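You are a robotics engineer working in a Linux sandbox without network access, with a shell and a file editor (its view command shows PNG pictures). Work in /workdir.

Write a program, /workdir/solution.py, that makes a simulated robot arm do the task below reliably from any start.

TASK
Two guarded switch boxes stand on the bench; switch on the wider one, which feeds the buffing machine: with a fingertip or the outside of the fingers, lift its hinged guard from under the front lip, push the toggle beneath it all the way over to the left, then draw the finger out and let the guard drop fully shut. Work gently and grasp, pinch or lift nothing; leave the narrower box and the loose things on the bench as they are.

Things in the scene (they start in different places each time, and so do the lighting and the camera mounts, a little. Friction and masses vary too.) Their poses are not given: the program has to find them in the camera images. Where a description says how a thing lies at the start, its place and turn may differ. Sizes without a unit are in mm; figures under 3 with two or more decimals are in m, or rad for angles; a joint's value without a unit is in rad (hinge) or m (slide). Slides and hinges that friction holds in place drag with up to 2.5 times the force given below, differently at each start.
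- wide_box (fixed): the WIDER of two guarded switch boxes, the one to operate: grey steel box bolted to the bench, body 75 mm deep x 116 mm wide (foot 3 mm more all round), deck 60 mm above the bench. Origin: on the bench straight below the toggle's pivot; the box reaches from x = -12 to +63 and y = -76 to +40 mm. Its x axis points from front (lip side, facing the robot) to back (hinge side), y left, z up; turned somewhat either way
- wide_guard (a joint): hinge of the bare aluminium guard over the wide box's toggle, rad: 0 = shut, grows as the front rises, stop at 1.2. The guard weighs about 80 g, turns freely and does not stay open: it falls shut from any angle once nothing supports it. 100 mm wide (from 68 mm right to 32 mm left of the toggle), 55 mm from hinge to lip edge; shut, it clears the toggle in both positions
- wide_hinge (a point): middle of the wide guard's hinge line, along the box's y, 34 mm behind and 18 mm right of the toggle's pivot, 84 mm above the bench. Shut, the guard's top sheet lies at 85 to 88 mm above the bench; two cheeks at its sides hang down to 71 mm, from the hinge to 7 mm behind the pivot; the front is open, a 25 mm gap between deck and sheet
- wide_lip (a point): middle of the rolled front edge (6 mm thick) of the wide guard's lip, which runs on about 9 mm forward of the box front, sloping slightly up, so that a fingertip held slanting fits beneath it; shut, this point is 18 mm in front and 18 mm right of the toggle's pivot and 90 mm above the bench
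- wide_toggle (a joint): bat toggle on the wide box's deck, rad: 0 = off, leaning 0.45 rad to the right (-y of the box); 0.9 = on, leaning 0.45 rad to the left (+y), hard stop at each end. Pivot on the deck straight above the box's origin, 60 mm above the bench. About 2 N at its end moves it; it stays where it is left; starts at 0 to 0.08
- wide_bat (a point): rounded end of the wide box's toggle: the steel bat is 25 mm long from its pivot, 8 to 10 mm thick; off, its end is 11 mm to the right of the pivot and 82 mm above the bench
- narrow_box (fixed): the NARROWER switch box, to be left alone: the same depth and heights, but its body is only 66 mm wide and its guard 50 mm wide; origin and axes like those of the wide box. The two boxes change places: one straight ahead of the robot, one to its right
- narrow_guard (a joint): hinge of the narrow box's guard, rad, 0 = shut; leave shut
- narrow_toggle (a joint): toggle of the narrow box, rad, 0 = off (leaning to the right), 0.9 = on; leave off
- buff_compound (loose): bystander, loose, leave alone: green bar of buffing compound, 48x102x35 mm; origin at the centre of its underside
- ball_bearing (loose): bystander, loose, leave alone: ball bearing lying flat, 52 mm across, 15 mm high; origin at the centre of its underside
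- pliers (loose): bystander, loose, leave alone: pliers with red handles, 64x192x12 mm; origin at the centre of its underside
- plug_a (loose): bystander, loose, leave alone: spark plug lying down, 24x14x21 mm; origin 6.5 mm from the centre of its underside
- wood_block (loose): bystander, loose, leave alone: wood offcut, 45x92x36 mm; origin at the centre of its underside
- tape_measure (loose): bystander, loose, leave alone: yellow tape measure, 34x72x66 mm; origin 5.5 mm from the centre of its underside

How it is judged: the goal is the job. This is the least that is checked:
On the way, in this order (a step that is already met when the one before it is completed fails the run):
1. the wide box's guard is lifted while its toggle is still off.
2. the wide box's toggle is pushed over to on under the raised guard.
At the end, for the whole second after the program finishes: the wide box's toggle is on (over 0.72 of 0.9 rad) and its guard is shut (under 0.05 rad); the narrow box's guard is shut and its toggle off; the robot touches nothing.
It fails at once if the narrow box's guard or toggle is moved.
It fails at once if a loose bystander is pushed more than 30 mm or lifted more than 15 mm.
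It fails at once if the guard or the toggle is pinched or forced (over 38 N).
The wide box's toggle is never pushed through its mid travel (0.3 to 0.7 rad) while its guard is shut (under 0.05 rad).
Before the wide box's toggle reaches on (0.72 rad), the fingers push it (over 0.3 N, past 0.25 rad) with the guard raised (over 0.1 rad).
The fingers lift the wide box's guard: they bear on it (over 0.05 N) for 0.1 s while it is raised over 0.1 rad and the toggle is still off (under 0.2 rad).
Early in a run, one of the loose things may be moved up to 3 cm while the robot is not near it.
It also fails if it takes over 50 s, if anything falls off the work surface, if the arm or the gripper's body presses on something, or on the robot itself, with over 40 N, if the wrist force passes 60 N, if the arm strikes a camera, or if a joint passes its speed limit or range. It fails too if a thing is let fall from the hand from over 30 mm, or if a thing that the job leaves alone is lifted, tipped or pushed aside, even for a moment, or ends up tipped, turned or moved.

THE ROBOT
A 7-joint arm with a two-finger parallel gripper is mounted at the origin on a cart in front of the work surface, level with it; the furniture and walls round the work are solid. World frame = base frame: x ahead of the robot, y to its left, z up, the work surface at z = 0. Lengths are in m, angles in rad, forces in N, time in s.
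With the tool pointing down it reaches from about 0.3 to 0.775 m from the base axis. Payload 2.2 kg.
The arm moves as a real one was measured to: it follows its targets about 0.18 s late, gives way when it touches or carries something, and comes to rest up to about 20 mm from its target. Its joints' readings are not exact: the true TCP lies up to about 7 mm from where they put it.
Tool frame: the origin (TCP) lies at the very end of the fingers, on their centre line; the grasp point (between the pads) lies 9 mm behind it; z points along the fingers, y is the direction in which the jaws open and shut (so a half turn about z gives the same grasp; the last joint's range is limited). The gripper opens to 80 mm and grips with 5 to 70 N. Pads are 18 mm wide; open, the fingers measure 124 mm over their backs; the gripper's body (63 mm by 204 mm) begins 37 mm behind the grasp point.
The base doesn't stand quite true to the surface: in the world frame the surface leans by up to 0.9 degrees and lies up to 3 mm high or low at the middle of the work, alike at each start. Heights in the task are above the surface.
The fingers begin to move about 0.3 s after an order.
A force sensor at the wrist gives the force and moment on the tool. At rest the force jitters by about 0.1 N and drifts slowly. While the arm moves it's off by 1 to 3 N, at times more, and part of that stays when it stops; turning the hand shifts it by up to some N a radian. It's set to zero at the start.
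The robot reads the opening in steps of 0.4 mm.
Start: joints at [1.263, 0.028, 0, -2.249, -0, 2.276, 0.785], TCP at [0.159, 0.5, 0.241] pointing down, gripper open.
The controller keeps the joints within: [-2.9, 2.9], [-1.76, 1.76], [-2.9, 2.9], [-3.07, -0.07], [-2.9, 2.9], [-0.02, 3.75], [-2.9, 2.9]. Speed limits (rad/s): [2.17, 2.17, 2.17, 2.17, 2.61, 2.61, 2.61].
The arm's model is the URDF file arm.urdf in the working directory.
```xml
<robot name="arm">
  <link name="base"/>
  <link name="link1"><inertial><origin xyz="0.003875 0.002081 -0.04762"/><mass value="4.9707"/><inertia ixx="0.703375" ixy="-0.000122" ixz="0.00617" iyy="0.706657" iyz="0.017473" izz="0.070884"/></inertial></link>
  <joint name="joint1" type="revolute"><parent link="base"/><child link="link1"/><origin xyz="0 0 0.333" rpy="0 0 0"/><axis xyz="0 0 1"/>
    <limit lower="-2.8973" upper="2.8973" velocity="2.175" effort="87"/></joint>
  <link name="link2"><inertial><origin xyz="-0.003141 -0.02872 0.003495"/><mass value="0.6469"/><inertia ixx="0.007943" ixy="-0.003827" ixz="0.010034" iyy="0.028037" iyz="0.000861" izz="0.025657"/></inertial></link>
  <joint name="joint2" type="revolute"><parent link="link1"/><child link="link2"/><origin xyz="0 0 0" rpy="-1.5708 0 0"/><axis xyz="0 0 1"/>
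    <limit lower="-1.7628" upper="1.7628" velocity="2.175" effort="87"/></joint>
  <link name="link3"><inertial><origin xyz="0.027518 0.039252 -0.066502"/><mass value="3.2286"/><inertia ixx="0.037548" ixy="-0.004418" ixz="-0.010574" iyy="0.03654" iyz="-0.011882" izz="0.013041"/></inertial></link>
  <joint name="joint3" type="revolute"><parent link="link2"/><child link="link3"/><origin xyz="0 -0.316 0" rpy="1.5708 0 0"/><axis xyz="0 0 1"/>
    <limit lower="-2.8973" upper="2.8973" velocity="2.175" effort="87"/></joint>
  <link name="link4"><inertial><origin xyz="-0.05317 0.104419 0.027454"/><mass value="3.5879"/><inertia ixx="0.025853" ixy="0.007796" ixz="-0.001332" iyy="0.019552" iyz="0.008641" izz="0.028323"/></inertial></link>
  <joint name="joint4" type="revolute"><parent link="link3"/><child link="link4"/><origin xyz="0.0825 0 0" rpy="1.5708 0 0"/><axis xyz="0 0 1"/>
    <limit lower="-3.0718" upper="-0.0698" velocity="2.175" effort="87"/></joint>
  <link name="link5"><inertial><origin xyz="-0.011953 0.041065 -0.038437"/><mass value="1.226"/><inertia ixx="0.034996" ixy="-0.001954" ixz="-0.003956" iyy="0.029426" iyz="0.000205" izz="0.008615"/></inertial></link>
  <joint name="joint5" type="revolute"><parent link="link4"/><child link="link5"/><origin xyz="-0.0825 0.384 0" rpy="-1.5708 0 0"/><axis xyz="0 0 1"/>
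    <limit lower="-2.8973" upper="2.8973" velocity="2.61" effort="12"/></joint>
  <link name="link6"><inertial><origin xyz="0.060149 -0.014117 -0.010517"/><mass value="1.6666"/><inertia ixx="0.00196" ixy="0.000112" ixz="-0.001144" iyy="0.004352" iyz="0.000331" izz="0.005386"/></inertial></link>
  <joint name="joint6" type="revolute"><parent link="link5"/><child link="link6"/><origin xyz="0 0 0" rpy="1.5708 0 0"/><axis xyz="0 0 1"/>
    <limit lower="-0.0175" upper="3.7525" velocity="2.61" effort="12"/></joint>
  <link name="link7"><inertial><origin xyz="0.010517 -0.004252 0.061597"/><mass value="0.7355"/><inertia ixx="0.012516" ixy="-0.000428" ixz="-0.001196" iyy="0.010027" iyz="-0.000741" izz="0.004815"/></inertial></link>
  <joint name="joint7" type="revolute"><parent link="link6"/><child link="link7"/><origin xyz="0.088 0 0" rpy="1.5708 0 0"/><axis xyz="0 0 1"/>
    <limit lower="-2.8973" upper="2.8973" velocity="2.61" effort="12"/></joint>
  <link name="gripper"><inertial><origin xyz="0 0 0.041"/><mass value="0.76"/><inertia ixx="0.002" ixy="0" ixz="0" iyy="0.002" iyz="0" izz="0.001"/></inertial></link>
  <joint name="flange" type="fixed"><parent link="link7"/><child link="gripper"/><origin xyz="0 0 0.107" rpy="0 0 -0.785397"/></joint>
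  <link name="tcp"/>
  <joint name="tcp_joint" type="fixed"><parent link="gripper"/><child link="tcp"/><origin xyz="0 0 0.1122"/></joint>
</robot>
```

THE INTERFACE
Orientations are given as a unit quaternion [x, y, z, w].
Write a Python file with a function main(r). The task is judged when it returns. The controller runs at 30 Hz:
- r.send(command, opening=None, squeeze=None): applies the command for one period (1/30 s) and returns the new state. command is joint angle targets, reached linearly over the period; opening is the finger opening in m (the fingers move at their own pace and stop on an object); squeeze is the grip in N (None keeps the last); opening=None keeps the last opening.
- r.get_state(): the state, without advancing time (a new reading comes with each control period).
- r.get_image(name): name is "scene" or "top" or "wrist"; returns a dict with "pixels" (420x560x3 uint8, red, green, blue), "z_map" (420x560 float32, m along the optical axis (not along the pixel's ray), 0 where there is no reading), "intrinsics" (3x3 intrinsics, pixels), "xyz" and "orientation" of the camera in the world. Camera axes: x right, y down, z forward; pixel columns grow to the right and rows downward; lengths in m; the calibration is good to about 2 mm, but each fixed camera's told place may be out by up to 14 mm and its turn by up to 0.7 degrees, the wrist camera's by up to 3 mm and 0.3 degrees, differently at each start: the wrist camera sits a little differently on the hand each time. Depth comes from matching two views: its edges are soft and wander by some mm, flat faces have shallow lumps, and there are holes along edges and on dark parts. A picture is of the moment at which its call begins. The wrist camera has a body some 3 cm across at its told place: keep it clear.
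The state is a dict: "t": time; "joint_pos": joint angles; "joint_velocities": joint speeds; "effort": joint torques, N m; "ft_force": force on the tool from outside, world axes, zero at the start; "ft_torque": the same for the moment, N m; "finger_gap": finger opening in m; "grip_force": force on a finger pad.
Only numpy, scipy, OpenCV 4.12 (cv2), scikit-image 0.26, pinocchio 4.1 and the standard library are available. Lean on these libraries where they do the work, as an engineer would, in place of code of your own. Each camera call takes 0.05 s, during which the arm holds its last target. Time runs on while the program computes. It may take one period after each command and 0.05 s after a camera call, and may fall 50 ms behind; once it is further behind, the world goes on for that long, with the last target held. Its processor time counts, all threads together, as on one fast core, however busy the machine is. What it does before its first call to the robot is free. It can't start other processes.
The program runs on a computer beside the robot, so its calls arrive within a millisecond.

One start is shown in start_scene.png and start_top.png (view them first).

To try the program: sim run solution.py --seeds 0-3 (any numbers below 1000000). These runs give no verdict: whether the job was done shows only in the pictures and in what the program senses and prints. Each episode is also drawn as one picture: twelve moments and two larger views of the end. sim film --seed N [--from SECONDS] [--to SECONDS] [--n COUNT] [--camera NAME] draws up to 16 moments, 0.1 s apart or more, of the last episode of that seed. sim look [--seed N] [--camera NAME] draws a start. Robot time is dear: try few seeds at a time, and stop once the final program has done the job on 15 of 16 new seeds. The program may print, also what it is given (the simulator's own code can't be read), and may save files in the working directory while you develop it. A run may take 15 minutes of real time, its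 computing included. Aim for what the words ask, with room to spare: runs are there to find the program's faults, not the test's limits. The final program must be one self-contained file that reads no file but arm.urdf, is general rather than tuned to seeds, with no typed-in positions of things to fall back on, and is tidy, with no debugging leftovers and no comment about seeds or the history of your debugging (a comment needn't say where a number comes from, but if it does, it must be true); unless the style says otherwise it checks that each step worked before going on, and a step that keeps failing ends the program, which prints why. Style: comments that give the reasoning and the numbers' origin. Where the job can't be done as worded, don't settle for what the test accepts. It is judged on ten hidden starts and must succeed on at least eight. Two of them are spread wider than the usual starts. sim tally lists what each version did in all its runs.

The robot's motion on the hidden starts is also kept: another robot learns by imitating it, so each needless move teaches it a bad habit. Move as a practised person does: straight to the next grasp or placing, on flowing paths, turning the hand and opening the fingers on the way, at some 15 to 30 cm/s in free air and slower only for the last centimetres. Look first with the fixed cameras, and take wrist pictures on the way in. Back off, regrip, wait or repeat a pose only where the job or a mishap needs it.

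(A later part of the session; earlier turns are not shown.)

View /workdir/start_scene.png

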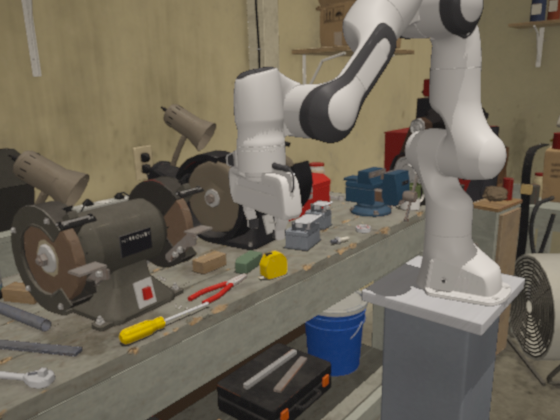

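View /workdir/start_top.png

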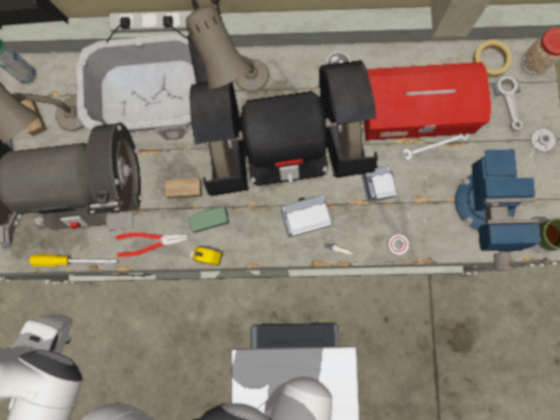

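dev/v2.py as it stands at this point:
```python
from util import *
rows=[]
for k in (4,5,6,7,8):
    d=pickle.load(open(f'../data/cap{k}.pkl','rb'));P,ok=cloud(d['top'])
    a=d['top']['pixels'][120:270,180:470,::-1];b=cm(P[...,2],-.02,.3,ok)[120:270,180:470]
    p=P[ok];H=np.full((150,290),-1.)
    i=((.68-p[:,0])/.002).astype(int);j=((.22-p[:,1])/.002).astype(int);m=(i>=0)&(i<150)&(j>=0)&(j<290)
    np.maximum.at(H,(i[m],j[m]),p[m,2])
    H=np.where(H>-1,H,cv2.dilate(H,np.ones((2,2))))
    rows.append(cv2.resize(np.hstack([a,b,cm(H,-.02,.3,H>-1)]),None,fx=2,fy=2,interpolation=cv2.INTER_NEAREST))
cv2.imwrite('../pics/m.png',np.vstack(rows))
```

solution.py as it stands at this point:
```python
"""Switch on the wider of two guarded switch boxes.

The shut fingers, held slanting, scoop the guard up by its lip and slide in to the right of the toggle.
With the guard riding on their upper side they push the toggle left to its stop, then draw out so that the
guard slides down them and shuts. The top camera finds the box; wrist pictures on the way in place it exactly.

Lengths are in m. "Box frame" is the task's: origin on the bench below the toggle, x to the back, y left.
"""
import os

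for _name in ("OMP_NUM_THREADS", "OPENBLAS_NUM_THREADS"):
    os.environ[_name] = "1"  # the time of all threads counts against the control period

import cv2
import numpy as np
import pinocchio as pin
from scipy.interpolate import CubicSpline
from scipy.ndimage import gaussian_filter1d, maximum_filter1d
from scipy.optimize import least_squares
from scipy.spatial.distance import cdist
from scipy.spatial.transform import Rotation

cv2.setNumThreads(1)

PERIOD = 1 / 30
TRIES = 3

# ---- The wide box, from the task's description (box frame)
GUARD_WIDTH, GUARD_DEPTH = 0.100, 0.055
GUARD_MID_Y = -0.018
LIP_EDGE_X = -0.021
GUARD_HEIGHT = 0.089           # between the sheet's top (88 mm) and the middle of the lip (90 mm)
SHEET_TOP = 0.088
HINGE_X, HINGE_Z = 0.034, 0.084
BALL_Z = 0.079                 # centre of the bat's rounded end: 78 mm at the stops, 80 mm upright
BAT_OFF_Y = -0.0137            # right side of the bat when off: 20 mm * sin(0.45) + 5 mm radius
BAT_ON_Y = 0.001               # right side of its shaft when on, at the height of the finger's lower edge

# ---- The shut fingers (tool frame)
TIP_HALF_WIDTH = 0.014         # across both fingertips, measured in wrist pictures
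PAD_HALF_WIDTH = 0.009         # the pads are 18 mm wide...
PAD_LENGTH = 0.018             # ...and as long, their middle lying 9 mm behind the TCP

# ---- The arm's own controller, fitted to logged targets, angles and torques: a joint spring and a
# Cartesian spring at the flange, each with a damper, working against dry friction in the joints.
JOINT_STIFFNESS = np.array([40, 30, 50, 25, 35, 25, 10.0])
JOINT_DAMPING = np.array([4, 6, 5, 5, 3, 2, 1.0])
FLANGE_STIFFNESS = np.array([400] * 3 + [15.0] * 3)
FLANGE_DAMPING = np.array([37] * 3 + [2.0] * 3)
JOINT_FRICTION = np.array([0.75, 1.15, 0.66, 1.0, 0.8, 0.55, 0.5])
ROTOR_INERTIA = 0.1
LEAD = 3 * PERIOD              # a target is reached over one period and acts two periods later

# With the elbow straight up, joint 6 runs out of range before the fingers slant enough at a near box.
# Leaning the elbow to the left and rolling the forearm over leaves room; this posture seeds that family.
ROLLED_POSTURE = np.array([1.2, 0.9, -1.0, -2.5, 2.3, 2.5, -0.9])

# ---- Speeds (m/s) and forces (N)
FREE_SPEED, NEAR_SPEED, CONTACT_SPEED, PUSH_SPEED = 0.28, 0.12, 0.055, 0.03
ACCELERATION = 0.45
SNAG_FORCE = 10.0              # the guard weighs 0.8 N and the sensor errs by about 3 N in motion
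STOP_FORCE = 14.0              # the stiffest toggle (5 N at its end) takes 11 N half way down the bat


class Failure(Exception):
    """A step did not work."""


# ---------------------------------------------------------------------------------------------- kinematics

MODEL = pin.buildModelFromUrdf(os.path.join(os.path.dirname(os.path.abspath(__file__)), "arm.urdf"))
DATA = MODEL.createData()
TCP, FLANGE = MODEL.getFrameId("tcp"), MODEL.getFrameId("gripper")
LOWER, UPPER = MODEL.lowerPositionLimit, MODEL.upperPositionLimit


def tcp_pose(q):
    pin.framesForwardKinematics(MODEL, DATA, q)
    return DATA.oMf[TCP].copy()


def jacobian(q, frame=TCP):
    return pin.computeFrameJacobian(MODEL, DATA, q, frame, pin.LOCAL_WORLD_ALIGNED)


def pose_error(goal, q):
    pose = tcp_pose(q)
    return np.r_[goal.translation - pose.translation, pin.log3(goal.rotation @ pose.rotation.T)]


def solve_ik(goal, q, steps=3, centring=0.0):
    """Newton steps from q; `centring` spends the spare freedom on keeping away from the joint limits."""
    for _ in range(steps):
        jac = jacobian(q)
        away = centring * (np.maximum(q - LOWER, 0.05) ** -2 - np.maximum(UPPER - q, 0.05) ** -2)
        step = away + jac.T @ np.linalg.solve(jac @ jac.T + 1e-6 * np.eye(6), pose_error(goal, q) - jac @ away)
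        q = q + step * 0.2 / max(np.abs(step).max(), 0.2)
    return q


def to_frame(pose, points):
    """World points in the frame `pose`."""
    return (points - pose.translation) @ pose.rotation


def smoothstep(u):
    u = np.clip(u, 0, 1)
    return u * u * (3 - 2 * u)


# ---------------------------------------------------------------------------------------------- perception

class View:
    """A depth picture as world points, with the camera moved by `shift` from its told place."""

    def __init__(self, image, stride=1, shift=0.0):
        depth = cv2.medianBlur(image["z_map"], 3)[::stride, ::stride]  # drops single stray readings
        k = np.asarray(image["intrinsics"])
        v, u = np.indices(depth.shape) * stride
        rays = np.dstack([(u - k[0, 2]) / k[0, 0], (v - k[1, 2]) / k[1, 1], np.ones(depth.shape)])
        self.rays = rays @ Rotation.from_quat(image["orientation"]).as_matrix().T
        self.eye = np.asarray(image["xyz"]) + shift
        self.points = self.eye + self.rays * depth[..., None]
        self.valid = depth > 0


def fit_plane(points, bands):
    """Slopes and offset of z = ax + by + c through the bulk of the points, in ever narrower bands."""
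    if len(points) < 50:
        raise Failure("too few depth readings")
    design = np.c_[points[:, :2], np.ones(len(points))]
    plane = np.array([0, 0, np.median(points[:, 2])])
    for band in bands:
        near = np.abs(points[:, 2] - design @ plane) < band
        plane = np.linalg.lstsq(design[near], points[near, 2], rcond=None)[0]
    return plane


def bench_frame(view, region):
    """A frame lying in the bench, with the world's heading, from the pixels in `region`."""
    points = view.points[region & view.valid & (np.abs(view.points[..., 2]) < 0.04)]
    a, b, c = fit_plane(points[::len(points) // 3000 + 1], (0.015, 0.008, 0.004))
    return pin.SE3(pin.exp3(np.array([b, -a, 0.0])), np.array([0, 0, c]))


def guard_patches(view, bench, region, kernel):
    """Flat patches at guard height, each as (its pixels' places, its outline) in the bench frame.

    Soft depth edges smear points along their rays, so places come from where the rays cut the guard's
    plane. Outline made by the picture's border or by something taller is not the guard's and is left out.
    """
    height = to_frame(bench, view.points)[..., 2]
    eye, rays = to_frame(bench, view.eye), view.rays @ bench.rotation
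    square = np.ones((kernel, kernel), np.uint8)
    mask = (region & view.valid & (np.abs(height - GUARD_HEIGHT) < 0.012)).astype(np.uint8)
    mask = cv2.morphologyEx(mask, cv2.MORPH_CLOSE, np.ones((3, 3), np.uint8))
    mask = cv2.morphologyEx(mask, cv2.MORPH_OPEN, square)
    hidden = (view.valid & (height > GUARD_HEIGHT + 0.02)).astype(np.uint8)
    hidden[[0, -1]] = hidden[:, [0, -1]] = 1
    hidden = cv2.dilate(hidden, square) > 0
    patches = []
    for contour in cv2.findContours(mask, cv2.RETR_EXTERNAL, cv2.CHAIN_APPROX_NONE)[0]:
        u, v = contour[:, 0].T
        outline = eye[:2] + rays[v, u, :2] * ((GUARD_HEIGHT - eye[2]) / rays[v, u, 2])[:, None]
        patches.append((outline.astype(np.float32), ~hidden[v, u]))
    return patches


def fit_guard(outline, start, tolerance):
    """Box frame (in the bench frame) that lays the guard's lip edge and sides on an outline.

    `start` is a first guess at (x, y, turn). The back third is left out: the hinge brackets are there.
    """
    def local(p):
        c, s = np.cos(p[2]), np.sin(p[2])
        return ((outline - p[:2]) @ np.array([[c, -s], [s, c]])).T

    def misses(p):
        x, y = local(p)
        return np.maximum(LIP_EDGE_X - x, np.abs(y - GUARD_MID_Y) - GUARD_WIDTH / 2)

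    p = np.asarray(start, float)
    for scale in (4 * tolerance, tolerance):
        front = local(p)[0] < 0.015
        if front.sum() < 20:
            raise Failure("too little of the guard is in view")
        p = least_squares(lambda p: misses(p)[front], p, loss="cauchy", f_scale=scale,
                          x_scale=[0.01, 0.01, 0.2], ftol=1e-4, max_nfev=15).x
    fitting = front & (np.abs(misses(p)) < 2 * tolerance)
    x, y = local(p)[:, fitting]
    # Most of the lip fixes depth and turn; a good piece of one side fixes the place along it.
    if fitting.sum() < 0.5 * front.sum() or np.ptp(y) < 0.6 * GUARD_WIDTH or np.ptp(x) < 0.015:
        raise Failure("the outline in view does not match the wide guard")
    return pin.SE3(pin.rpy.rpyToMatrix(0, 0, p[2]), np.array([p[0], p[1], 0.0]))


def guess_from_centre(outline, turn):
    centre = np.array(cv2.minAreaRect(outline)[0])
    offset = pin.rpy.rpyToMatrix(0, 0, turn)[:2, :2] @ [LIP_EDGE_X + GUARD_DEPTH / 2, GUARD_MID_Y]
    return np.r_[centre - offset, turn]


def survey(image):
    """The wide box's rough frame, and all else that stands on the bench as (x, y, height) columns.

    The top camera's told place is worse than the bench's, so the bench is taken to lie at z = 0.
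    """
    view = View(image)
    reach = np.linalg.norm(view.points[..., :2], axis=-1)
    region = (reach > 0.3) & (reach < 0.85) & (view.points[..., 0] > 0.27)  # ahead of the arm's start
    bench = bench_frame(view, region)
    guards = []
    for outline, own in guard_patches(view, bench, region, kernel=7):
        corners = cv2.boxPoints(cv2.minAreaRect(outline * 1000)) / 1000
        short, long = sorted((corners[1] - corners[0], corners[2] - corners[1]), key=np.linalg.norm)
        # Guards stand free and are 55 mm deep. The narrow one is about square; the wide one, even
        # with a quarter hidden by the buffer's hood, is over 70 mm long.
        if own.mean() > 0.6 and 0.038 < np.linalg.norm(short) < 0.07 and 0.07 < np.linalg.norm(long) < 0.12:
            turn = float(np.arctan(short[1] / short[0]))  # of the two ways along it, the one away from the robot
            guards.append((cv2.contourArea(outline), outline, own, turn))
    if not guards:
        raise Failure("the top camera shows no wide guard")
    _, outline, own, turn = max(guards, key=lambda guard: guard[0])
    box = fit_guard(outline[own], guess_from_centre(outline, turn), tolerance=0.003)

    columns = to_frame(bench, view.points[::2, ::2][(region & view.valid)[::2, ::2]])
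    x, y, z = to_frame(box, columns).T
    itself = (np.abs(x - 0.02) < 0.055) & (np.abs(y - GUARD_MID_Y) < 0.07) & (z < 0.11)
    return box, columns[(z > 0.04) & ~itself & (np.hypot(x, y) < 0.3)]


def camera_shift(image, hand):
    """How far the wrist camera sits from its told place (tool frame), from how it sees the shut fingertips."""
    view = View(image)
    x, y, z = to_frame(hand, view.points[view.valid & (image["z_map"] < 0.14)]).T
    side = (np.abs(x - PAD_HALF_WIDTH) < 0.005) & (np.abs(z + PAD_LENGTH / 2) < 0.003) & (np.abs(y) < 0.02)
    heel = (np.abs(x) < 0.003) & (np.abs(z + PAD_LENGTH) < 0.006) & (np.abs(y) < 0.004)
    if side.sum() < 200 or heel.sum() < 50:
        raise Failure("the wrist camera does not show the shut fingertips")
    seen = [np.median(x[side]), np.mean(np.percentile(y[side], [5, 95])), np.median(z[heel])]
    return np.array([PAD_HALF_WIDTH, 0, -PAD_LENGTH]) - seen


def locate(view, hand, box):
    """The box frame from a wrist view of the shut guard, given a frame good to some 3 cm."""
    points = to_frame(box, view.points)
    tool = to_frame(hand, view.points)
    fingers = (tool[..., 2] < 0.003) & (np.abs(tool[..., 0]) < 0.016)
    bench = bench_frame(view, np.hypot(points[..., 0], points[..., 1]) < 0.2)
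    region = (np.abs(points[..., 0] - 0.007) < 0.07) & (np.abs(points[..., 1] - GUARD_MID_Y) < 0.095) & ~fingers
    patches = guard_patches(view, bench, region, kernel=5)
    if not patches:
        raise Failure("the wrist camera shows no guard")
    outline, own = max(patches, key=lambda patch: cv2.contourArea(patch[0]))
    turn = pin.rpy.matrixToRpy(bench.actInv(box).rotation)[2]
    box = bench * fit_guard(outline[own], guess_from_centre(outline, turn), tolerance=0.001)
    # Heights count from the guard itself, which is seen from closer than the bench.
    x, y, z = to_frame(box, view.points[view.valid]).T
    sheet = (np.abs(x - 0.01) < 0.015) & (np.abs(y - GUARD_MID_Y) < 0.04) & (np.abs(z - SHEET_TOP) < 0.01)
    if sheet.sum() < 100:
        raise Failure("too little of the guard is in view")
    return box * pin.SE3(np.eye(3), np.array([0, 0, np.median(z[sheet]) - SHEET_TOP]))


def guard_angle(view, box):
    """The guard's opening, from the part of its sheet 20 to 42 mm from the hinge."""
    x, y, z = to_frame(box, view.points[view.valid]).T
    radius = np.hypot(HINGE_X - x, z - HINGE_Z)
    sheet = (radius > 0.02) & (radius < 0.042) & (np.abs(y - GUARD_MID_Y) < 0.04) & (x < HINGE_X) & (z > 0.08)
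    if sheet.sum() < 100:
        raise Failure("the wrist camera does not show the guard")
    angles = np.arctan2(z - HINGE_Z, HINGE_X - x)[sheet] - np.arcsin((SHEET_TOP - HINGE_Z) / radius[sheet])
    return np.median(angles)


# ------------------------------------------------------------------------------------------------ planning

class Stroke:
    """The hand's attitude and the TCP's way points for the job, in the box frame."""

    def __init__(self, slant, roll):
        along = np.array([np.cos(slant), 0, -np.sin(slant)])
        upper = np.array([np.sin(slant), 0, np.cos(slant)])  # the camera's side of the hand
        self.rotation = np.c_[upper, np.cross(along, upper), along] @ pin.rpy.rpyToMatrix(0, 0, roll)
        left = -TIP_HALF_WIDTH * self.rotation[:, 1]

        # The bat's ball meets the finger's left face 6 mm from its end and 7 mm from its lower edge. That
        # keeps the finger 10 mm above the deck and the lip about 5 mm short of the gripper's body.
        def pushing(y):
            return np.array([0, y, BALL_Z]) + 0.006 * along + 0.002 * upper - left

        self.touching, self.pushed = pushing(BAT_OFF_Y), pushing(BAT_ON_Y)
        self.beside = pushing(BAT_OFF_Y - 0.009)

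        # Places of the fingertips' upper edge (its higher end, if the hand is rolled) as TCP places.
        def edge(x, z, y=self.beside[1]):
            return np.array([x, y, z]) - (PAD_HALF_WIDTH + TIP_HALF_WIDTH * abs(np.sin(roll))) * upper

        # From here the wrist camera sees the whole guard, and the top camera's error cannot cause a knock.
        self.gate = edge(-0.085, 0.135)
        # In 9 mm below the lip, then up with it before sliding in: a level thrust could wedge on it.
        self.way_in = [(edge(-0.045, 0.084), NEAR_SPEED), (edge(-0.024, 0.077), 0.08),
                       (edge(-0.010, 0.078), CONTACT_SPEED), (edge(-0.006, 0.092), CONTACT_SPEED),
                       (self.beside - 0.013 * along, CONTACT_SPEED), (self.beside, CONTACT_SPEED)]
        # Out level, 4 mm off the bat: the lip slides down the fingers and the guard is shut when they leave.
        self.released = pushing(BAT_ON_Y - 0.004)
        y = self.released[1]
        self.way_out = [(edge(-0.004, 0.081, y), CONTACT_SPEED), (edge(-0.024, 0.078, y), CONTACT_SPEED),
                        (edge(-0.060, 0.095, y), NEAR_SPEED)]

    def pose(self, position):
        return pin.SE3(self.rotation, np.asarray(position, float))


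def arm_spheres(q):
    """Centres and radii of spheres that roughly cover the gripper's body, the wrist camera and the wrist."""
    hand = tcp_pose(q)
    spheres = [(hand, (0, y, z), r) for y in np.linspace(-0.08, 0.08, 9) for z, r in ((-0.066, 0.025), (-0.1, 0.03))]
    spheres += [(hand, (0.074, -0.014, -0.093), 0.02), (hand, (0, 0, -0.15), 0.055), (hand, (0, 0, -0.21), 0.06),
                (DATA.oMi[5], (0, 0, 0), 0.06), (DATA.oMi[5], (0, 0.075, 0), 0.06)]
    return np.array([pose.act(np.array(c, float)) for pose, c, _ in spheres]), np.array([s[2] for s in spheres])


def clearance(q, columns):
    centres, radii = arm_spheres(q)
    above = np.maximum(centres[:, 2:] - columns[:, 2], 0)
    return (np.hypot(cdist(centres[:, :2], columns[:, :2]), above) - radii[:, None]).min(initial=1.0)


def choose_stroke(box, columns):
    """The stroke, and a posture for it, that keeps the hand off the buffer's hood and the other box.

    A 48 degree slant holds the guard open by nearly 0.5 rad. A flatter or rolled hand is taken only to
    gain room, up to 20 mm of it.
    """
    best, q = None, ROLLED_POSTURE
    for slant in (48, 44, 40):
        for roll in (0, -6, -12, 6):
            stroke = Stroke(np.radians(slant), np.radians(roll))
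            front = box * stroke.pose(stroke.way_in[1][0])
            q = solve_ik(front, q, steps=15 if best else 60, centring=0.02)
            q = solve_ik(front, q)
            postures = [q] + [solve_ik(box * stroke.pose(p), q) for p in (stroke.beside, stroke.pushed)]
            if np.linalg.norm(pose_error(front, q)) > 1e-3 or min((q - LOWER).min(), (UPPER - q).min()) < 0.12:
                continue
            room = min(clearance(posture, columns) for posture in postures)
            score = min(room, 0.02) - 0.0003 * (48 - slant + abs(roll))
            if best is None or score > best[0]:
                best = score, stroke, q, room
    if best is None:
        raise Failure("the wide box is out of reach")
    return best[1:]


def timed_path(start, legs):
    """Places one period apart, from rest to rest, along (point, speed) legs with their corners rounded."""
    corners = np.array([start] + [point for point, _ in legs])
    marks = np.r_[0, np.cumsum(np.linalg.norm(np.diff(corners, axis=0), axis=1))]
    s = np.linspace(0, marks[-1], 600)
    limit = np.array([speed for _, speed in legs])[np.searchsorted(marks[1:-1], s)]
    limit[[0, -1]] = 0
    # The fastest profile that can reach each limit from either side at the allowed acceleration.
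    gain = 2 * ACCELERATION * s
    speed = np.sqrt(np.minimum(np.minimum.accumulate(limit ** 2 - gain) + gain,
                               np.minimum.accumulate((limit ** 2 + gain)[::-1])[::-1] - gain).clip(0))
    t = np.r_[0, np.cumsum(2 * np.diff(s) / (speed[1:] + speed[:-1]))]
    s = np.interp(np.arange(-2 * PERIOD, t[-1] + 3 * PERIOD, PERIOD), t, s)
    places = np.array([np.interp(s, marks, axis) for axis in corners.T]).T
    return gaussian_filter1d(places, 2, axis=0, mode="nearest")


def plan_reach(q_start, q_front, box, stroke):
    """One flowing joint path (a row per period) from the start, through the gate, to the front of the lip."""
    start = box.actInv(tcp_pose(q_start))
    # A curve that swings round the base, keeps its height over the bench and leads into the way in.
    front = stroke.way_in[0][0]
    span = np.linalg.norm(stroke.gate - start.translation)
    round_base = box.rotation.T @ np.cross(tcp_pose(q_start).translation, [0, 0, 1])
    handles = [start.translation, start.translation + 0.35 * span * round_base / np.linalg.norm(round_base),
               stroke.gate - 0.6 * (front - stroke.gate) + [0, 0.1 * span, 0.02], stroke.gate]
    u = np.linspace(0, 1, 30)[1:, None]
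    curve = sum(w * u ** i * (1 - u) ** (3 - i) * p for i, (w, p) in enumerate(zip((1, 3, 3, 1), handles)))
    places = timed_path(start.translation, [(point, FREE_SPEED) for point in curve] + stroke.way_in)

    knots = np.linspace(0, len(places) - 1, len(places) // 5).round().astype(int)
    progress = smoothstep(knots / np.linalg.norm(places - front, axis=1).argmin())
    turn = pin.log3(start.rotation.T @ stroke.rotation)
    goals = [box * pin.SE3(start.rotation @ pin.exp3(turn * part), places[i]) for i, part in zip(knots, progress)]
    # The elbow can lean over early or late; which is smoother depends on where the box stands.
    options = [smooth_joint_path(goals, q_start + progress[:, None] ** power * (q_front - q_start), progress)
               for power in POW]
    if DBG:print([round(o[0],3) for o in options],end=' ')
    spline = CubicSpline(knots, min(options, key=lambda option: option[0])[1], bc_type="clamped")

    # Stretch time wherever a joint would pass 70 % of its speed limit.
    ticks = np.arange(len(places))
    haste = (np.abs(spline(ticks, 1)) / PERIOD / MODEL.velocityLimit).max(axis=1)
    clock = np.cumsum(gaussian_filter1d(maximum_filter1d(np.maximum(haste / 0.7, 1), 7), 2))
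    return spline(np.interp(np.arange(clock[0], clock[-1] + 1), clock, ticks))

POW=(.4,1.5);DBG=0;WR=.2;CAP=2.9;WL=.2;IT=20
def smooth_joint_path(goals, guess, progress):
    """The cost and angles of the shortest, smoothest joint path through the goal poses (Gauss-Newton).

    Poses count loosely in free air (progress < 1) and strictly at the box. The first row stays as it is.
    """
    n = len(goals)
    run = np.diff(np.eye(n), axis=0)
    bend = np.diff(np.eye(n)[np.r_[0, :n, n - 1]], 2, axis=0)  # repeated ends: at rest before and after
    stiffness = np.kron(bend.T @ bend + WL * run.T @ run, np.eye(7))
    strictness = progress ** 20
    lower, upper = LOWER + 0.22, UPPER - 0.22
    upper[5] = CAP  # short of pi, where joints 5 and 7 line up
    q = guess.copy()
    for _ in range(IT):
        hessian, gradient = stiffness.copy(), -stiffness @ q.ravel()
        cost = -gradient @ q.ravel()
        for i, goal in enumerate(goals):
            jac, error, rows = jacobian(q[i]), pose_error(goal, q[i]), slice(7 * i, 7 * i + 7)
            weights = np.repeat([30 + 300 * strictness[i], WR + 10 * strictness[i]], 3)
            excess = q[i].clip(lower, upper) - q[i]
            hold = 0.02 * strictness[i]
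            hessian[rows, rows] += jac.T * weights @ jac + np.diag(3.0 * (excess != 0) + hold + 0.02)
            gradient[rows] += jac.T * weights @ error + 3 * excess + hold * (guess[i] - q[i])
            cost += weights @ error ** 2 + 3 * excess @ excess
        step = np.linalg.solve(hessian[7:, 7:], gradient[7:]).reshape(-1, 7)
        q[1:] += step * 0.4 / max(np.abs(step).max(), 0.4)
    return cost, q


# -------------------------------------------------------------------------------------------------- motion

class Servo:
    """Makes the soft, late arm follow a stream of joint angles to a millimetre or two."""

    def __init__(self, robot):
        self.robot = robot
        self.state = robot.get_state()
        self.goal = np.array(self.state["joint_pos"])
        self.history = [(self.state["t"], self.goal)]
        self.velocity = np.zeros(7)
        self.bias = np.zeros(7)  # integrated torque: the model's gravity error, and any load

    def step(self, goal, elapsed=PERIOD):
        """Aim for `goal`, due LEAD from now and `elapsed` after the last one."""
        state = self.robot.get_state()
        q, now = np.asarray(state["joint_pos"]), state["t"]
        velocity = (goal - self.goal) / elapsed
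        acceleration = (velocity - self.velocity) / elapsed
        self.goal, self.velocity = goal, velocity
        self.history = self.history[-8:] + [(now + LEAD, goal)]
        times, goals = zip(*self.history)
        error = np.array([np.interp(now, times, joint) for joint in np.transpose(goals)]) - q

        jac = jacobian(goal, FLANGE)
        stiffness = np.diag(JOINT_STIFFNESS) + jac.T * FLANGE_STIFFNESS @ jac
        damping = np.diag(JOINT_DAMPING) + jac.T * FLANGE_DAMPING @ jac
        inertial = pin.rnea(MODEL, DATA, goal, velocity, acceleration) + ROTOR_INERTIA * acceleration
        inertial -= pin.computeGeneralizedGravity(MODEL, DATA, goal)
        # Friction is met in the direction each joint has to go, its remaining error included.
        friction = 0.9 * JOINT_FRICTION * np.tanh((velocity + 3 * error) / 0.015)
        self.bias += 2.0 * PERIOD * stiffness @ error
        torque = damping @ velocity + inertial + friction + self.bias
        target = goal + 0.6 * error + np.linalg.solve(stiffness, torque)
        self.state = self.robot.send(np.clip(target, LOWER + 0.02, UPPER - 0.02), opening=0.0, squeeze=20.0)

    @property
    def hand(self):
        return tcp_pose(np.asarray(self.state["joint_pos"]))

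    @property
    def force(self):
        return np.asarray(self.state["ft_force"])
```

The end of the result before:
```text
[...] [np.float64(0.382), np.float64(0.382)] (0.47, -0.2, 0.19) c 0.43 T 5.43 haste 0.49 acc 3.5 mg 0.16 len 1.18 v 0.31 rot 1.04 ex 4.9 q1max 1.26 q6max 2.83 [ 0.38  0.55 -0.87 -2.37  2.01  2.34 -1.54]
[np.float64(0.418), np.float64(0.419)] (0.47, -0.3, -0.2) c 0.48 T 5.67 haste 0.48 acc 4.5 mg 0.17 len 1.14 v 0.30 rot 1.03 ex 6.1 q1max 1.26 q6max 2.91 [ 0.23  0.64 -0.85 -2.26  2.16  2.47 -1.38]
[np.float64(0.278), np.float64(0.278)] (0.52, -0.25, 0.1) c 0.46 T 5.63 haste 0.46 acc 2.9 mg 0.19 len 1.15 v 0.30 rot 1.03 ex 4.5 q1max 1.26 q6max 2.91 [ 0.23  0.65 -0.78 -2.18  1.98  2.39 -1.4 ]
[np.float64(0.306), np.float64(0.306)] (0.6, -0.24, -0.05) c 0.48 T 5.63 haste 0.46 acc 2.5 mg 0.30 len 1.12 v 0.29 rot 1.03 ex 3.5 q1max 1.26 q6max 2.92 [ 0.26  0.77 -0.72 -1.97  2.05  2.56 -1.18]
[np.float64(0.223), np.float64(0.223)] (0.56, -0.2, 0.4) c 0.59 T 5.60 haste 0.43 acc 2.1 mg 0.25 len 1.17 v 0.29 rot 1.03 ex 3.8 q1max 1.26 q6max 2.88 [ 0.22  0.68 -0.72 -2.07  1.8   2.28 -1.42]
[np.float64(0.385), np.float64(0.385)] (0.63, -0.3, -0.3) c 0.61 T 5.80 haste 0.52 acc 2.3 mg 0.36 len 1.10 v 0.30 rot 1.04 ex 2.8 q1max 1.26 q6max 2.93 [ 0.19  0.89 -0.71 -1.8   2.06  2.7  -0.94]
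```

```bash
cd /workdir/dev; python3 - <<'E'
s=open('../solution.py').read()
def rep(a,b):
    global s
    assert s.count(a)==1,a
    s=s.replace(a,b)
a=s.index("    # The elbow can lean over early");b=s.index("def smooth_joint_path")
s=s[:a]+'''    guess = q_start + progress[:, None] ** 0.4 * (q_front - q_start)  # leaning the elbow early keeps the hand steady
    spline = CubicSpline(knots, smooth_joint_path(goals, guess, progress), bc_type="clamped")

    # Stretch time wherever a joint would pass 65 % of its speed limit or 6 rad/s^2.
    ticks = np.arange(len(places))
    haste = np.maximum(np.abs(spline(ticks, 1)) / PERIOD / (0.65 * MODEL.velocityLimit),
                       np.sqrt(np.abs(spline(ticks, 2)) / PERIOD ** 2 / 6)).max(axis=1)
    clock = np.cumsum(gaussian_filter1d(maximum_filter1d(np.maximum(haste, 1), 7), 2))
    return spline(np.interp(np.arange(clock[0], clock[-1] + 1), clock, ticks))


'''+s[b:]
rep("WL * run.T","0.2 * run.T");rep("= CAP ","= 2.9 ");rep("range(IT)","range(20)");rep("WR + 10","0.2 + 10")
rep("        cost = -gradient @ q.ravel()\n","");rep("            cost += weights @ error ** 2 + 3 * excess @ excess\n","");rep("return cost, q","return q")
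rep('"""The cost and angles of the shortest, smoothest joint','"""The shortest, smoothest joint')
rep("through the gate, to the front of the lip.","through the gate, to beside the toggle.")
a=s.index("# -------------------------------------------------------------------------------------------------- motion")
s=s[:a]+'''# -------------------------------------------------------------------------------------------------- motion

class Servo:
    """Makes the soft, late arm follow a stream of joint angles to a millimetre or two."""

    def __init__(self, robot):
        self.robot = robot
        self.state = robot.get_state()
        self.bias = np.zeros(7)  # integrated torque: what the arm's gravity model misses
        self.restart()

    def restart(self):
        """Take the arm's present angles as the goal, at rest."""
        self.goal, self.velocity = self.q, np.zeros(7)
        self.history = [(self.robot.get_state()["t"], self.goal)]

    def step(self, goal, elapsed=PERIOD, push=np.zeros(3)):
        """Aim for `goal`, due LEAD from now and `elapsed` after the last one, exerting the force `push`."""
        state = self.robot.get_state()
        velocity = (goal - self.goal) / elapsed
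        acceleration = np.clip((velocity - self.velocity) / elapsed, -8, 8)
        self.goal, self.velocity = goal, velocity
        self.history = self.history[-8:] + [(state["t"] + LEAD, goal)]
        times, goals = zip(*self.history)
        error = np.array([np.interp(state["t"], times, joint) for joint in np.transpose(goals)]) - state["joint_pos"]

        jac = jacobian(goal, FLANGE)
        stiffness = np.diag(JOINT_STIFFNESS) + jac.T * FLANGE_STIFFNESS @ jac
        damping = np.diag(JOINT_DAMPING) + jac.T * FLANGE_DAMPING @ jac
        inertial = pin.rnea(MODEL, DATA, goal, velocity, acceleration) + ROTOR_INERTIA * acceleration
        inertial -= pin.computeGeneralizedGravity(MODEL, DATA, goal)
        # Friction is met in the direction each joint has to go, its remaining error included.
        friction = FC * JOINT_FRICTION * np.tanh((velocity + FL * error) / FV)
        self.bias += KI * PERIOD * stiffness @ error
        torque = damping @ velocity + inertial + friction + self.bias + jacobian(goal)[:3].T @ push
        target = goal + KP * error + np.linalg.solve(stiffness, torque)
        self.state = self.robot.send(np.clip(target, LOWER + 0.02, UPPER - 0.02), opening=0.0, squeeze=20.0)

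    @property
    def q(self):
        return np.array(self.state["joint_pos"])

    @property
    def force(self):
        return np.array(self.state["ft_force"])

FC,FL,FV,KI,KP=.9,3,.015,2.,.6

class Job:
    """The job's steps. All goals are set in the box frame, which wrist pictures correct on the move."""

    def __init__(self, robot):
        self.robot = robot
        self.rough_box, columns = survey(robot.get_image("top"))
        self.stroke, q_front, room = choose_stroke(self.rough_box, columns)
        print(f"wide box at {self.rough_box.translation[:2].round(3)}, {room * 1000:.0f} mm of room for the hand")
        self.servo = Servo(robot)
        self.reach = plan_reach(self.servo.q, q_front, self.rough_box, self.stroke)
        # With the mount known, each wrist picture tells the hand's pose at its very moment.
        self.mount = tcp_pose(self.servo.q).actInv(camera_pose(robot.get_image("wrist")))
        self.shift = None
        self.box = self.rough_box   # the best estimate
        self.corrections = []       # (time, twist): the steps from the rough frame to it
        self.servo.restart()

    # ---- moving

    def now(self):
        return self.robot.get_state()["t"]

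    def steering_box(self):
        """The box frame with each correction eased in, so that the path bends and does not jump."""
        box = self.rough_box
        for time, twist in self.corrections:
            box = box * pin.exp6(twist * smoothstep((self.now() - time) / BLEND_TIME))
        return box

    def tip(self):
        return self.box.actInv(tcp_pose(self.servo.q).translation)

    def goal(self):
        return self.steering_box().actInv(tcp_pose(self.servo.goal).translation)

    def play(self, rows):
        """Yield a path's rows, read off by the clock, with the time since the last: pictures take time too."""
        spline, tick, last = CubicSpline(np.arange(len(rows)), rows), 0.0, self.now() - PERIOD
        while tick < len(rows) - 1:
            now = self.now()
            elapsed, last = min(now - last, 4 * PERIOD), now
            tick += elapsed / PERIOD
            yield spline(min(tick, len(rows) - 1)), elapsed

    def steer(self, place, elapsed=PERIOD, push=np.zeros(3)):
        self.servo.step(solve_ik(self.steering_box() * self.stroke.pose(place), self.servo.goal), elapsed, push)

    def move(self, legs):
        """Follow (point, speed) legs, yielding after each period."""
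        for place, elapsed in self.play(timed_path(self.goal(), legs)):
            self.steer(place, elapsed)
            yield

    def swing_in(self):
        """Follow the planned reach, carried along by the corrections, yielding after each period."""
        for q, elapsed in self.play(self.reach):
            goal = self.steering_box() * self.rough_box.actInv(tcp_pose(q))
            self.servo.step(solve_ik(goal, q), elapsed)
            yield

    # ---- looking

    def wrist_view(self):
        image = self.robot.get_image("wrist")
        hand = camera_pose(image) * self.mount.inverse()
        if self.shift is None:
            self.shift = camera_shift(image, hand)
        return View(image, stride=2, shift=hand.rotation @ self.shift), hand

    def look_at_box(self):
        box = locate(*self.wrist_view(), self.box)
        self.corrections.append((self.now(), pin.log6(self.box.actInv(box)).vector))
        self.box = box

    def guard_opening(self):
        return guard_angle(self.wrist_view()[0], self.box)

    # ---- the steps

    def lift_guard(self, motion):
        """Run `motion` to beside the toggle, looking twice on the way, and see that the guard came up."""
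        stroke = self.stroke
        looks, seen, doubt, calm = [0.16, 0.075], False, "no wrist picture was taken", None
        for _ in motion:
            distance = np.linalg.norm(self.tip() - stroke.under_lip)
            if looks and distance < looks[0]:
                looks = [look for look in looks if look < distance]
                try:
                    self.look_at_box()
                    seen = True
                except Failure as failure:
                    doubt = str(failure)
            if not looks and not seen:
                raise Failure(doubt)
            if calm is None and not looks:
                calm = self.servo.force  # the sensor's offset in this attitude, still in free air
            if np.linalg.norm(self.servo.force - (0 if calm is None else calm)) > SNAG_FORCE + 8 * (calm is None):
                raise Failure("the hand met something on the way in")
            if np.linalg.norm(self.goal() - stroke.beside) < 0.002:
                break
        opening = self.guard_opening()
        print(f"guard raised to {opening:.2f} rad")
        if opening < 0.25:
            raise Failure("the guard did not come up")

    def push_toggle(self):
        """Sweep left until the toggle's stop is felt where it should be."""
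        stroke, left = self.stroke, self.box.rotation[:, 1]
        calm, bias = self.servo.force, self.servo.bias.copy()
        start = self.goal()
        far = stroke.pushed + [0, 0.04, 0]
        try:
            for _ in self.move([(stroke.beside + [0, 0.003, 0], PUSH_SPEED), (far, PUSH_SPEED)]):
                resistance = (calm - self.servo.force) @ left
                beyond = self.tip()[1] - stroke.pushed[1]
                if resistance > STOP_FORCE or beyond > 0.007:
                    break
        finally:
            self.servo.bias = bias
            self.servo.restart()
        print(f"push ended with {resistance:.1f} N, {beyond * 1000:+.1f} mm from the expected stop")
        if resistance < STOP_FORCE or abs(beyond) > 0.005:
            raise Failure("the toggle's stop was not felt where it should be")

    def draw_out(self):
        here = self.goal()
        for _ in self.move([(here - [0.002, 0.004, 0], CONTACT_SPEED)] + self.stroke.way_out):
            pass
        for _ in range(3):
            self.steer(self.stroke.way_out[-1][0])
        opening = self.guard_opening()
        print(f"guard back at {opening:.2f} rad")


def main(r):
    try:
        job = Job(r)
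        job.lift_guard(job.swing_in())
        job.push_toggle()
        job.draw_out()
    except Failure as failure:
        print("stopped:", failure)
'''
rep("TRIES = 3\n","TRIES = 3\nBLEND_TIME = 0.55              # s; a correction is complete before the fingers reach the lip\n")
rep('''        # In 9 mm below''','''        self.under_lip = edge(-0.010, 0.078)
        # In 9 mm below''')
rep("(edge(-0.010, 0.078), CONTACT_SPEED)","(self.under_lip, CONTACT_SPEED)")
rep('''class View:''','''def camera_pose(image):
    return pin.SE3(Rotation.from_quat(image["orientation"]).as_matrix(), np.array(image["xyz"], float))


class View:''')
rep('''    def __init__(self, image, stride=1, shift=0.0):
        depth = cv2.medianBlur(image["z_map"], 3)[::stride, ::stride]  # drops single stray readings
        k = np.asarray(image["intrinsics"])
        v, u = np.indices(depth.shape) * stride
        rays = np.dstack([(u - k[0, 2]) / k[0, 0], (v - k[1, 2]) / k[1, 1], np.ones(depth.shape)])
        self.rays = rays @ Rotation.from_quat(image["orientation"]).as_matrix().T
        self.eye = np.asarray(image["xyz"]) + shift
''','''    def __init__(self, image, window=np.s_[:, :], shift=0.0):
        depth = cv2.medianBlur(image["z_map"], 3)[window]  # drops single stray readings
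        k, camera = np.asarray(image["intrinsics"]), camera_pose(image)
        v, u = (index[window] for index in np.indices(image["z_map"].shape))
        rays = np.dstack([(u - k[0, 2]) / k[0, 0], (v - k[1, 2]) / k[1, 1], np.ones(depth.shape)])
        self.rays = rays @ camera.rotation.T
        self.eye = camera.translation + shift
''')
rep('"""A depth picture as world','"""A window of a depth picture as world')
rep('''    view = View(image)
    x, y, z = to_frame(hand, view.points[view.valid & (image["z_map"] < 0.14)]).T''','''    view = View(image, np.s_[290:, 250:440])  # the fingers fill this part of the picture
    x, y, z = to_frame(hand, view.points[view.valid]).T''')
rep("View(image, stride=2, shift=hand.rotation @ self.shift)","View(image, np.s_[::2, ::2], hand.rotation @ self.shift)")
rep('''    box = fit_guard(outline[own], guess_from_centre(outline, turn), tolerance=0.003)
''','''    box = fit_guard(outline[own], guess_from_centre(outline, turn), tolerance=0.003, depth=np.inf)
''')
rep("guess_from_centre(outline, turn), tolerance=0.001)","guess_from_centre(outline, turn), tolerance=0.001, depth=0.036)")
rep("def fit_guard(outline, start, tolerance):","def fit_guard(outline, start, tolerance, depth):")
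rep("lays the guard's lip edge and sides on an outline.","lays the guard's edges on an outline.")
rep("The back third is left out: the hinge brackets are there.","Only the outline up to `depth` behind the lip is used.")
rep("np.maximum(LIP_EDGE_X - x, np.abs(y - GUARD_MID_Y) - GUARD_WIDTH / 2)","np.maximum(np.abs(x - GUARD_MID_X) - GUARD_DEPTH / 2, np.abs(y - GUARD_MID_Y) - GUARD_WIDTH / 2)")
rep("local(p)[0] < 0.015","local(p)[0] < GUARD_MID_X - GUARD_DEPTH / 2 + depth")
rep("GUARD_MID_Y = -0.018\nLIP_EDGE_X = -0.021\n","GUARD_MID_X, GUARD_MID_Y = 0.0065, -0.018\n")
rep("[LIP_EDGE_X + GUARD_DEPTH / 2, GUARD_MID_Y]","[GUARD_MID_X, GUARD_MID_Y]")
open('../solution.py','w').write(s)
E
cat > mock.py <<'E'
import sys,pickle,time;sys.path.insert(0,'..')
import solution as S
from solution import *
from scipy.spatial.transform import Rotation
np.set_printoptions(precision=1,suppress=True,linewidth=200)
class Mock:
    def __init__(s,k,seed=0,tog=3.5,delay=2/30):
        g=np.random.default_rng(seed);s.cap=pickle.load(open(f'../data/cap{k}.pkl','rb'))
        s.d=MODEL.createData();s.q=s.cap['state']['joint_pos'].copy();s.v=np.zeros(7);s.t=0;s.cmd=[(-1,s.q.copy()),(0,s.q.copy())]
        s.fr=JOINT_FRICTION*g.uniform(.75,1.3,7);s.off=np.array([.23,1.17,.29,-.55,0,-.07,0])*g.uniform(.5,1.5);s.F=np.zeros(3);s.f=np.zeros(7);s.g=g;s.delay=delay
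        s.box=survey(s.cap['top'])[0]*pin.SE3(pin.rpy.rpyToMatrix(0,0,.04),np.array([-.012,.01,.005]));s.ty=None;s.tog=tog;s.log=[]
    def adv(s,T):
        n=int(round(T/.00333));h=T/n;ts=[c[0] for c in s.cmd[-8:]];cs=np.array([c[1] for c in s.cmd[-8:]]).T
        for i in range(n):
            s.t+=h;c=np.array([np.interp(s.t-s.delay,ts,x) for x in cs])
            J=pin.computeFrameJacobian(MODEL,s.d,s.q,FLANGE,pin.LOCAL_WORLD_ALIGNED)
            K=np.diag(JOINT_STIFFNESS)+J.T*FLANGE_STIFFNESS@J;D=np.diag(JOINT_DAMPING)+J.T*FLANGE_DAMPING@J
            M=pin.crba(MODEL,s.d,s.q);M=np.triu(M)+np.triu(M,1).T+.13*np.eye(7)
            b=pin.nonLinearEffects(MODEL,s.d,s.q,s.v).copy()-pin.computeGeneralizedGravity(MODEL,s.d,s.q)
            p=s.box.actInv(tcp_pose(s.q).translation);s.F=np.zeros(3)
            if p[0]>-.003 and p[2]<.09 and abs(p[1])<.06:
                if s.ty is None:s.ty=-.0137
                u=(s.ty+.0137)/.0147;lim=s.tog*25/(20-8*max(0,2*u-1))
                s.ty=min(.001,max(s.ty,p[1]+.014-lim/2e4));s.F=-max(0,p[1]+.014-s.ty)*2e4*s.box.rotation[:,1]
            A=np.linalg.inv(M+h*D);vf=A@(M@s.v+h*(K@(c-s.q)-b+s.off+jacobian(s.q)[:3].T@s.F))
            for it in range(4):
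                for j in range(7):s.f[j]=min(s.fr[j],max(-s.fr[j],s.f[j]-(vf[j]+h*A[j]@s.f)/(h*A[j,j])))
            s.v=vf+h*A@s.f;s.q=s.q+h*s.v
    def get_state(s):return dict(t=s.t,joint_pos=s.q.copy(),joint_velocities=s.v.copy(),ft_force=s.F+s.g.normal(0,.2,3))
    def send(s,c,**k):
        s.cmd+=[(s.t+1e-6,s.cmd[-1][1]),(s.t+1/30,c.copy())];s.adv(1/30);s.log.append((s.t,s.q.copy(),s.v.copy(),s.F.copy(),s.job.servo.history[-1],c));return s.get_state()
    def get_image(s,n):
        s.adv(.05);return s.cap[n]
def run(k,seed,tog,verbose=False,**kw):
    r=Mock(k,seed,tog,**kw);S.locate=lambda v,h,b:r.box;S.camera_shift=lambda *a:np.zeros(3);S.guard_angle=lambda *a:.45 if r.box.actInv(tcp_pose(r.q).translation)[0]>-.01 else 0.
    init=S.Job.__init__
    def i2(self,rob):init(self,rob);r.job=self
    S.Job.__init__=i2
    if not verbose:S.print=lambda *a:None
    S.main(r);S.Job.__init__=init
    ts=np.array([l[4][0] for l in r.log]);G=np.array([r.box.actInv(tcp_pose(l[4][1]).translation) for l in r.log]);t=np.array([l[0] for l in r.log])
    P=np.array([r.box.actInv(tcp_pose(l[1]).translation) for l in r.log]);E=(P-np.array([np.interp(t,ts,x) for x in G.T]).T)*1000
    F=np.array([np.linalg.norm(l[3]) for l in r.log]);c=np.nonzero(F>.1)[0];near=(np.linalg.norm(P-[0,-.03,.08],axis=1)<.05)&(t<t[c[0]])
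    if verbose:
        for i in range(60,len(t),2):print('%.2f'%t[i],P[i]*1000,E[i],'%.1f'%F[i])
    C=np.array([l[5] for l in r.log])
    return np.r_[abs(E[t<t[near][0]]).max(),abs(E[near]).max(0),abs(E[c[0]:c[-1]]).max(0),F.max(),100*max((abs(l[2])/MODEL.velocityLimit).max() for l in r.log),1000*np.diff(C[near],2,axis=0).std(),t[-1]]
if __name__=='__main__':
    if len(sys.argv)==1:print(run(2,0,3.5,True))
    for a in sys.argv[1:]:
        S.FC,S.FL,S.FV,S.KI,S.KP=eval(a);R=np.array([run(k,k,tog) for k,tog in((2,5),(1,3),(8,2),(5,4))]);print(a,R.mean(0),R.max(0))
E
python3 mock.py;  for a in .9,3,.015,2,.6 .9,6,.015,2,.6 .9,3,.015,3,1 .9,6,.03,3,1;do python3 mock.py $a & done; wait
```

```text
wide box at [ 0.5 -0. ], 89 mm of room for the hand
guard raised to 0.45 rad
push ended with 14.5 N, +0.7 mm from the expected stop
guard back at 0.00 rad
2.13 [-119.9  212.9  191.9] [-1.5 -0.9 -0.3] 0.0
2.20 [-115.9  194.7  188.7] [-1.3 -0.7 -0.7] 0.0
2.27 [-112.1  177.3  185.3] [-1.  -0.8 -1. ] 0.0
2.33 [-108.4  160.7  182. ] [-0.8 -0.5 -1.1] 0.0
2.40 [-104.4  144.2  178.5] [-0.7  0.1 -0.9] 0.0
2.47 [-100.1  126.7  174.8] [-0.5  0.6 -0.7] 0.0
2.53 [-95.8 108.1 170.7] [-0.2  0.7 -0.6] 0.0
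2.60 [-92.1  89.2 166.3] [-0.1  0.2 -0.6] 0.0
2.67 [-89.3  70.6 161.8] [-0.1 -0.3 -0.7] 0.0
2.73 [-86.9  52.1 157.4] [-0.1 -0.9 -0.6] 0.0
2.85 [-84.4  21.6 149.8] [-0.2 -0.9 -0. ] 0.0
2.92 [-83.9   6.9 145.7] [-0.5  0.7  0.5] 0.0
2.98 [-83.6  -6.3 141. ] [-0.1  1.3  0.4] 0.0
3.05 [-83.9 -17.9 136.1] [ 0.1  1.1 -0.1] 0.0
3.12 [-84.2 -27.6 130.9] [-0.   0.1 -0.5] 0.0
3.18 [-84.  -34.6 125.7] [-0.1 -1.  -0.7] 0.0
3.25 [-83.  -38.5 120.9] [-0.3 -1.8 -0.8] 0.0
3.32 [-80.7 -39.  116.7] [ 0.  -1.7 -0.3] 0.0
3.38 [-77.1 -37.5 112.4] [ 0.4 -0.7  0.4] 0.0
3.50 [-68.9 -34.6 102.2] [0.6 2.1 0.8] 0.0
3.57 [-64.  -34.4  95.8] [0.6 2.4 0.9] 0.0
3.63 [-59.2 -34.7  88.8] [0.7 2.1 0. ] 0.0
3.70 [-54.6 -35.5  82.5] [ 0.7  1.3 -1. ] 0.0
3.77 [-50.  -36.5  77.7] [ 0.5  0.1 -1.6] 0.0
3.83 [-45.2 -37.7  74.9] [ 0.5 -1.  -1.4] 0.0
3.90 [-39.8 -38.1  73.7] [ 0.8 -1.4 -0.5] 0.0
3.97 [-34.5 -37.5  73.1] [ 1.3 -0.8  0.4] 0.0
4.03 [-29.9 -36.5  72.6] [1.4 0.2 0.8] 0.0
4.10 [-26.1 -35.7  72.1] [1.1 0.9 0.7] 0.0
4.17 [-22.9 -35.4  71.8] [0.6 1.2 0.1] 0.0
4.23 [-20.2 -35.4  72.3] [ 0.2  1.2 -0.3] 0.0
4.30 [-17.8 -35.7  73.9] [ 0.1  0.8 -0.5] 0.0
4.37 [-15.7 -36.3  76.7] [ 0.2  0.3 -0.1] 0.0
4.43 [-13.8 -37.1  79.7] [ 0.4 -0.4  0.4] 0.0
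4.50 [-11.9 -37.7  82.5] [ 0.5 -0.8  0.9] 0.0
4.57 [ -9.9 -37.7  84.7] [ 0.4 -0.8  1.2] 0.0
4.63 [ -7.7 -37.3  85.8] [ 0.1 -0.4  1.3] 0.0
4.70 [ -5.  -36.4  85.2] [-0.2  0.4  0.9] 0.0
4.77 [ -2.2 -35.7  83.4] [-0.2  1.1  0.2] 0.0
4.83 [  0.5 -35.5  81. ] [-0.   1.1 -0.5] 0.0
4.90 [  2.5 -35.9  78.5] [ 0.1  0.6 -0.9] 0.0
5.02 [  4.9 -37.2  75.8] [ 0.4 -0.6 -1.1] 0.0
5.08 [  5.5 -37.5  75.5] [ 0.9 -1.1 -1.4] 0.0
5.15 [  5.6 -36.9  76. ] [ 0.8 -1.1 -0.7] 0.0
5.22 [  5.7 -35.6  76.1] [ 0.6 -1.  -0.3] 0.0
5.28 [  5.9 -33.6  76. ] [ 0.6 -0.8  0. ] 0.0
5.35 [  5.9 -31.3  75.9] [ 0.4 -0.4  0. ] 0.0
5.42 [  5.5 -29.   75.8] [ 0.  -0.1 -0.1] 0.0
5.48 [  5.  -27.3  75.7] [-0.5 -0.3 -0.1] 4.4
5.55 [  4.3 -27.3  76. ] [-1.2 -2.4  0.2] 3.2
5.62 [  4.  -27.3  76.3] [-1.5 -4.4  0.4] 3.7
5.68 [  3.8 -27.3  76.5] [-1.7 -6.3  0.6] 4.4
5.75 [  3.9 -26.7  76.6] [-1.6 -7.7  0.7] 4.4
5.82 [  4.3 -25.   76.5] [-1.2 -8.1  0.7] 4.4
5.88 [  4.7 -22.2  76.3] [-0.8 -7.3  0.4] 4.4
5.95 [  5.  -18.8  76.1] [-0.5 -5.8  0.2] 4.6
6.02 [  4.9 -15.6  76. ] [-0.6 -4.7  0.1] 5.7
6.08 [  4.4 -13.6  76.2] [-1.1 -4.7  0.3] 6.6
6.15 [  3.9 -12.7  76.5] [-1.6 -5.8  0.6] 7.2
6.22 [  3.4 -12.6  76.7] [-2.1 -7.7  0.8] 7.3
6.28 [  3.3 -12.6  76.7] [-2.2 -9.6  0.9] 8.9
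6.35 [  3.4 -12.5  76.7] [ -2.1 -11.5   0.9] 10.6
6.42 [  3.5 -12.4  76.8] [ -2.  -13.4   0.9] 12.3
6.48 [  3.4 -12.3  77. ] [ -2.1 -15.3   1.1] 14.2
6.55 [  3.2 -12.2  77.3] [ -2.3 -17.2   1.4] 16.3
6.62 [  1.8 -15.   77.9] [-1.4 -2.3  0.9] 0.0
6.68 [  2.3 -13.   77.3] [-0.2  0.7  0.3] 0.0
6.75 [  1.  -13.9  76.8] [ 0.2  1.3 -0. ] 0.0
6.82 [ -2.1 -16.5  76. ] [-0.1 -0.3 -0.4] 0.0
6.88 [ -5.9 -18.5  75.2] [-0.6 -1.8 -0.7] 0.0
6.95 [ -9.6 -19.1  74.4] [-0.7 -2.3 -0.8] 0.0
7.02 [-13.1 -18.8  74. ] [-0.6 -1.8 -0.7] 0.0
7.08 [-16.5 -18.   73.8] [-0.3 -1.  -0.4] 0.0
7.15 [-20.  -17.1  73.6] [-0.2 -0.1 -0. ] 0.0
7.22 [-23.7 -16.7  73.3] [-0.3  0.3  0.2] 0.0
7.28 [-27.4 -16.6  72.8] [-0.4  0.4  0.1] 0.0
7.35 [-31.3 -16.7  72.7] [-0.3  0.3 -0.3] 0.0
7.42 [-35.8 -17.2  73.8] [-0.1 -0.2 -0.7] 0.0
7.48 [-41.2 -17.5  76.4] [ 0.3 -0.5 -0.7] 0.0
7.55 [-47.6 -17.6  79.9] [ 0.5 -0.6 -0.3] 0.0
7.62 [-54.5 -17.5  83.4] [ 0.  -0.5  0.2] 0.0
7.68 [-60.7 -17.2  86.2] [-0.8 -0.2  0.5] 0.0
7.75 [-65.2 -16.8  87.9] [-1.6  0.2  0.4] 0.0
7.82 [-67.5 -16.5  88.6] [-1.8  0.5  0.1] 0.0
7.88 [-67.8 -16.3  88.7] [-1.3  0.7 -0.2] 0.0
7.95 [-67.7 -16.2  88.7] [-1.   0.8 -0.3] 0.0
8.02 [-67.2 -16.   88.9] [-0.5  1.  -0.1] 0.0
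[ 2.8  1.4  1.4  1.6  2.2 16.3  1.2 16.3 67.5 10.6  8. ]
.9,6,.015,2,.6 [ 3.   1.6  1.8  1.9  2.4 16.1  2.1 15.9 55.8 11.2  8.2] [ 3.8  1.9  2.3  2.3  2.8 18.3  3.6 16.3 67.6 12.6  8.6]
.9,3,.015,3,1 [ 3.4  2.9  3.1  2.2  2.4 13.5  2.  16.4 58.4 12.1  8.1] [ 3.8  3.7  4.4  2.6  2.6 16.2  3.5 17.3 70.  14.   8.5]
.9,6,.03,3,1 [ 3.5  2.9  3.1  2.4  2.4 13.5  2.  16.9 58.4 11.5  8.1] [ 3.8  3.7  4.6  3.3  2.7 16.2  3.6 17.4 70.  12.5  8.5]
.9,3,.015,2,.6 [ 2.9  1.5  1.8  1.8  2.5 16.3  2.1 16.3 55.8 11.6  8.2] [ 3.8  1.9  2.3  2.3  3.1 18.3  3.8 17.5 67.6 13.3  8.6]
```

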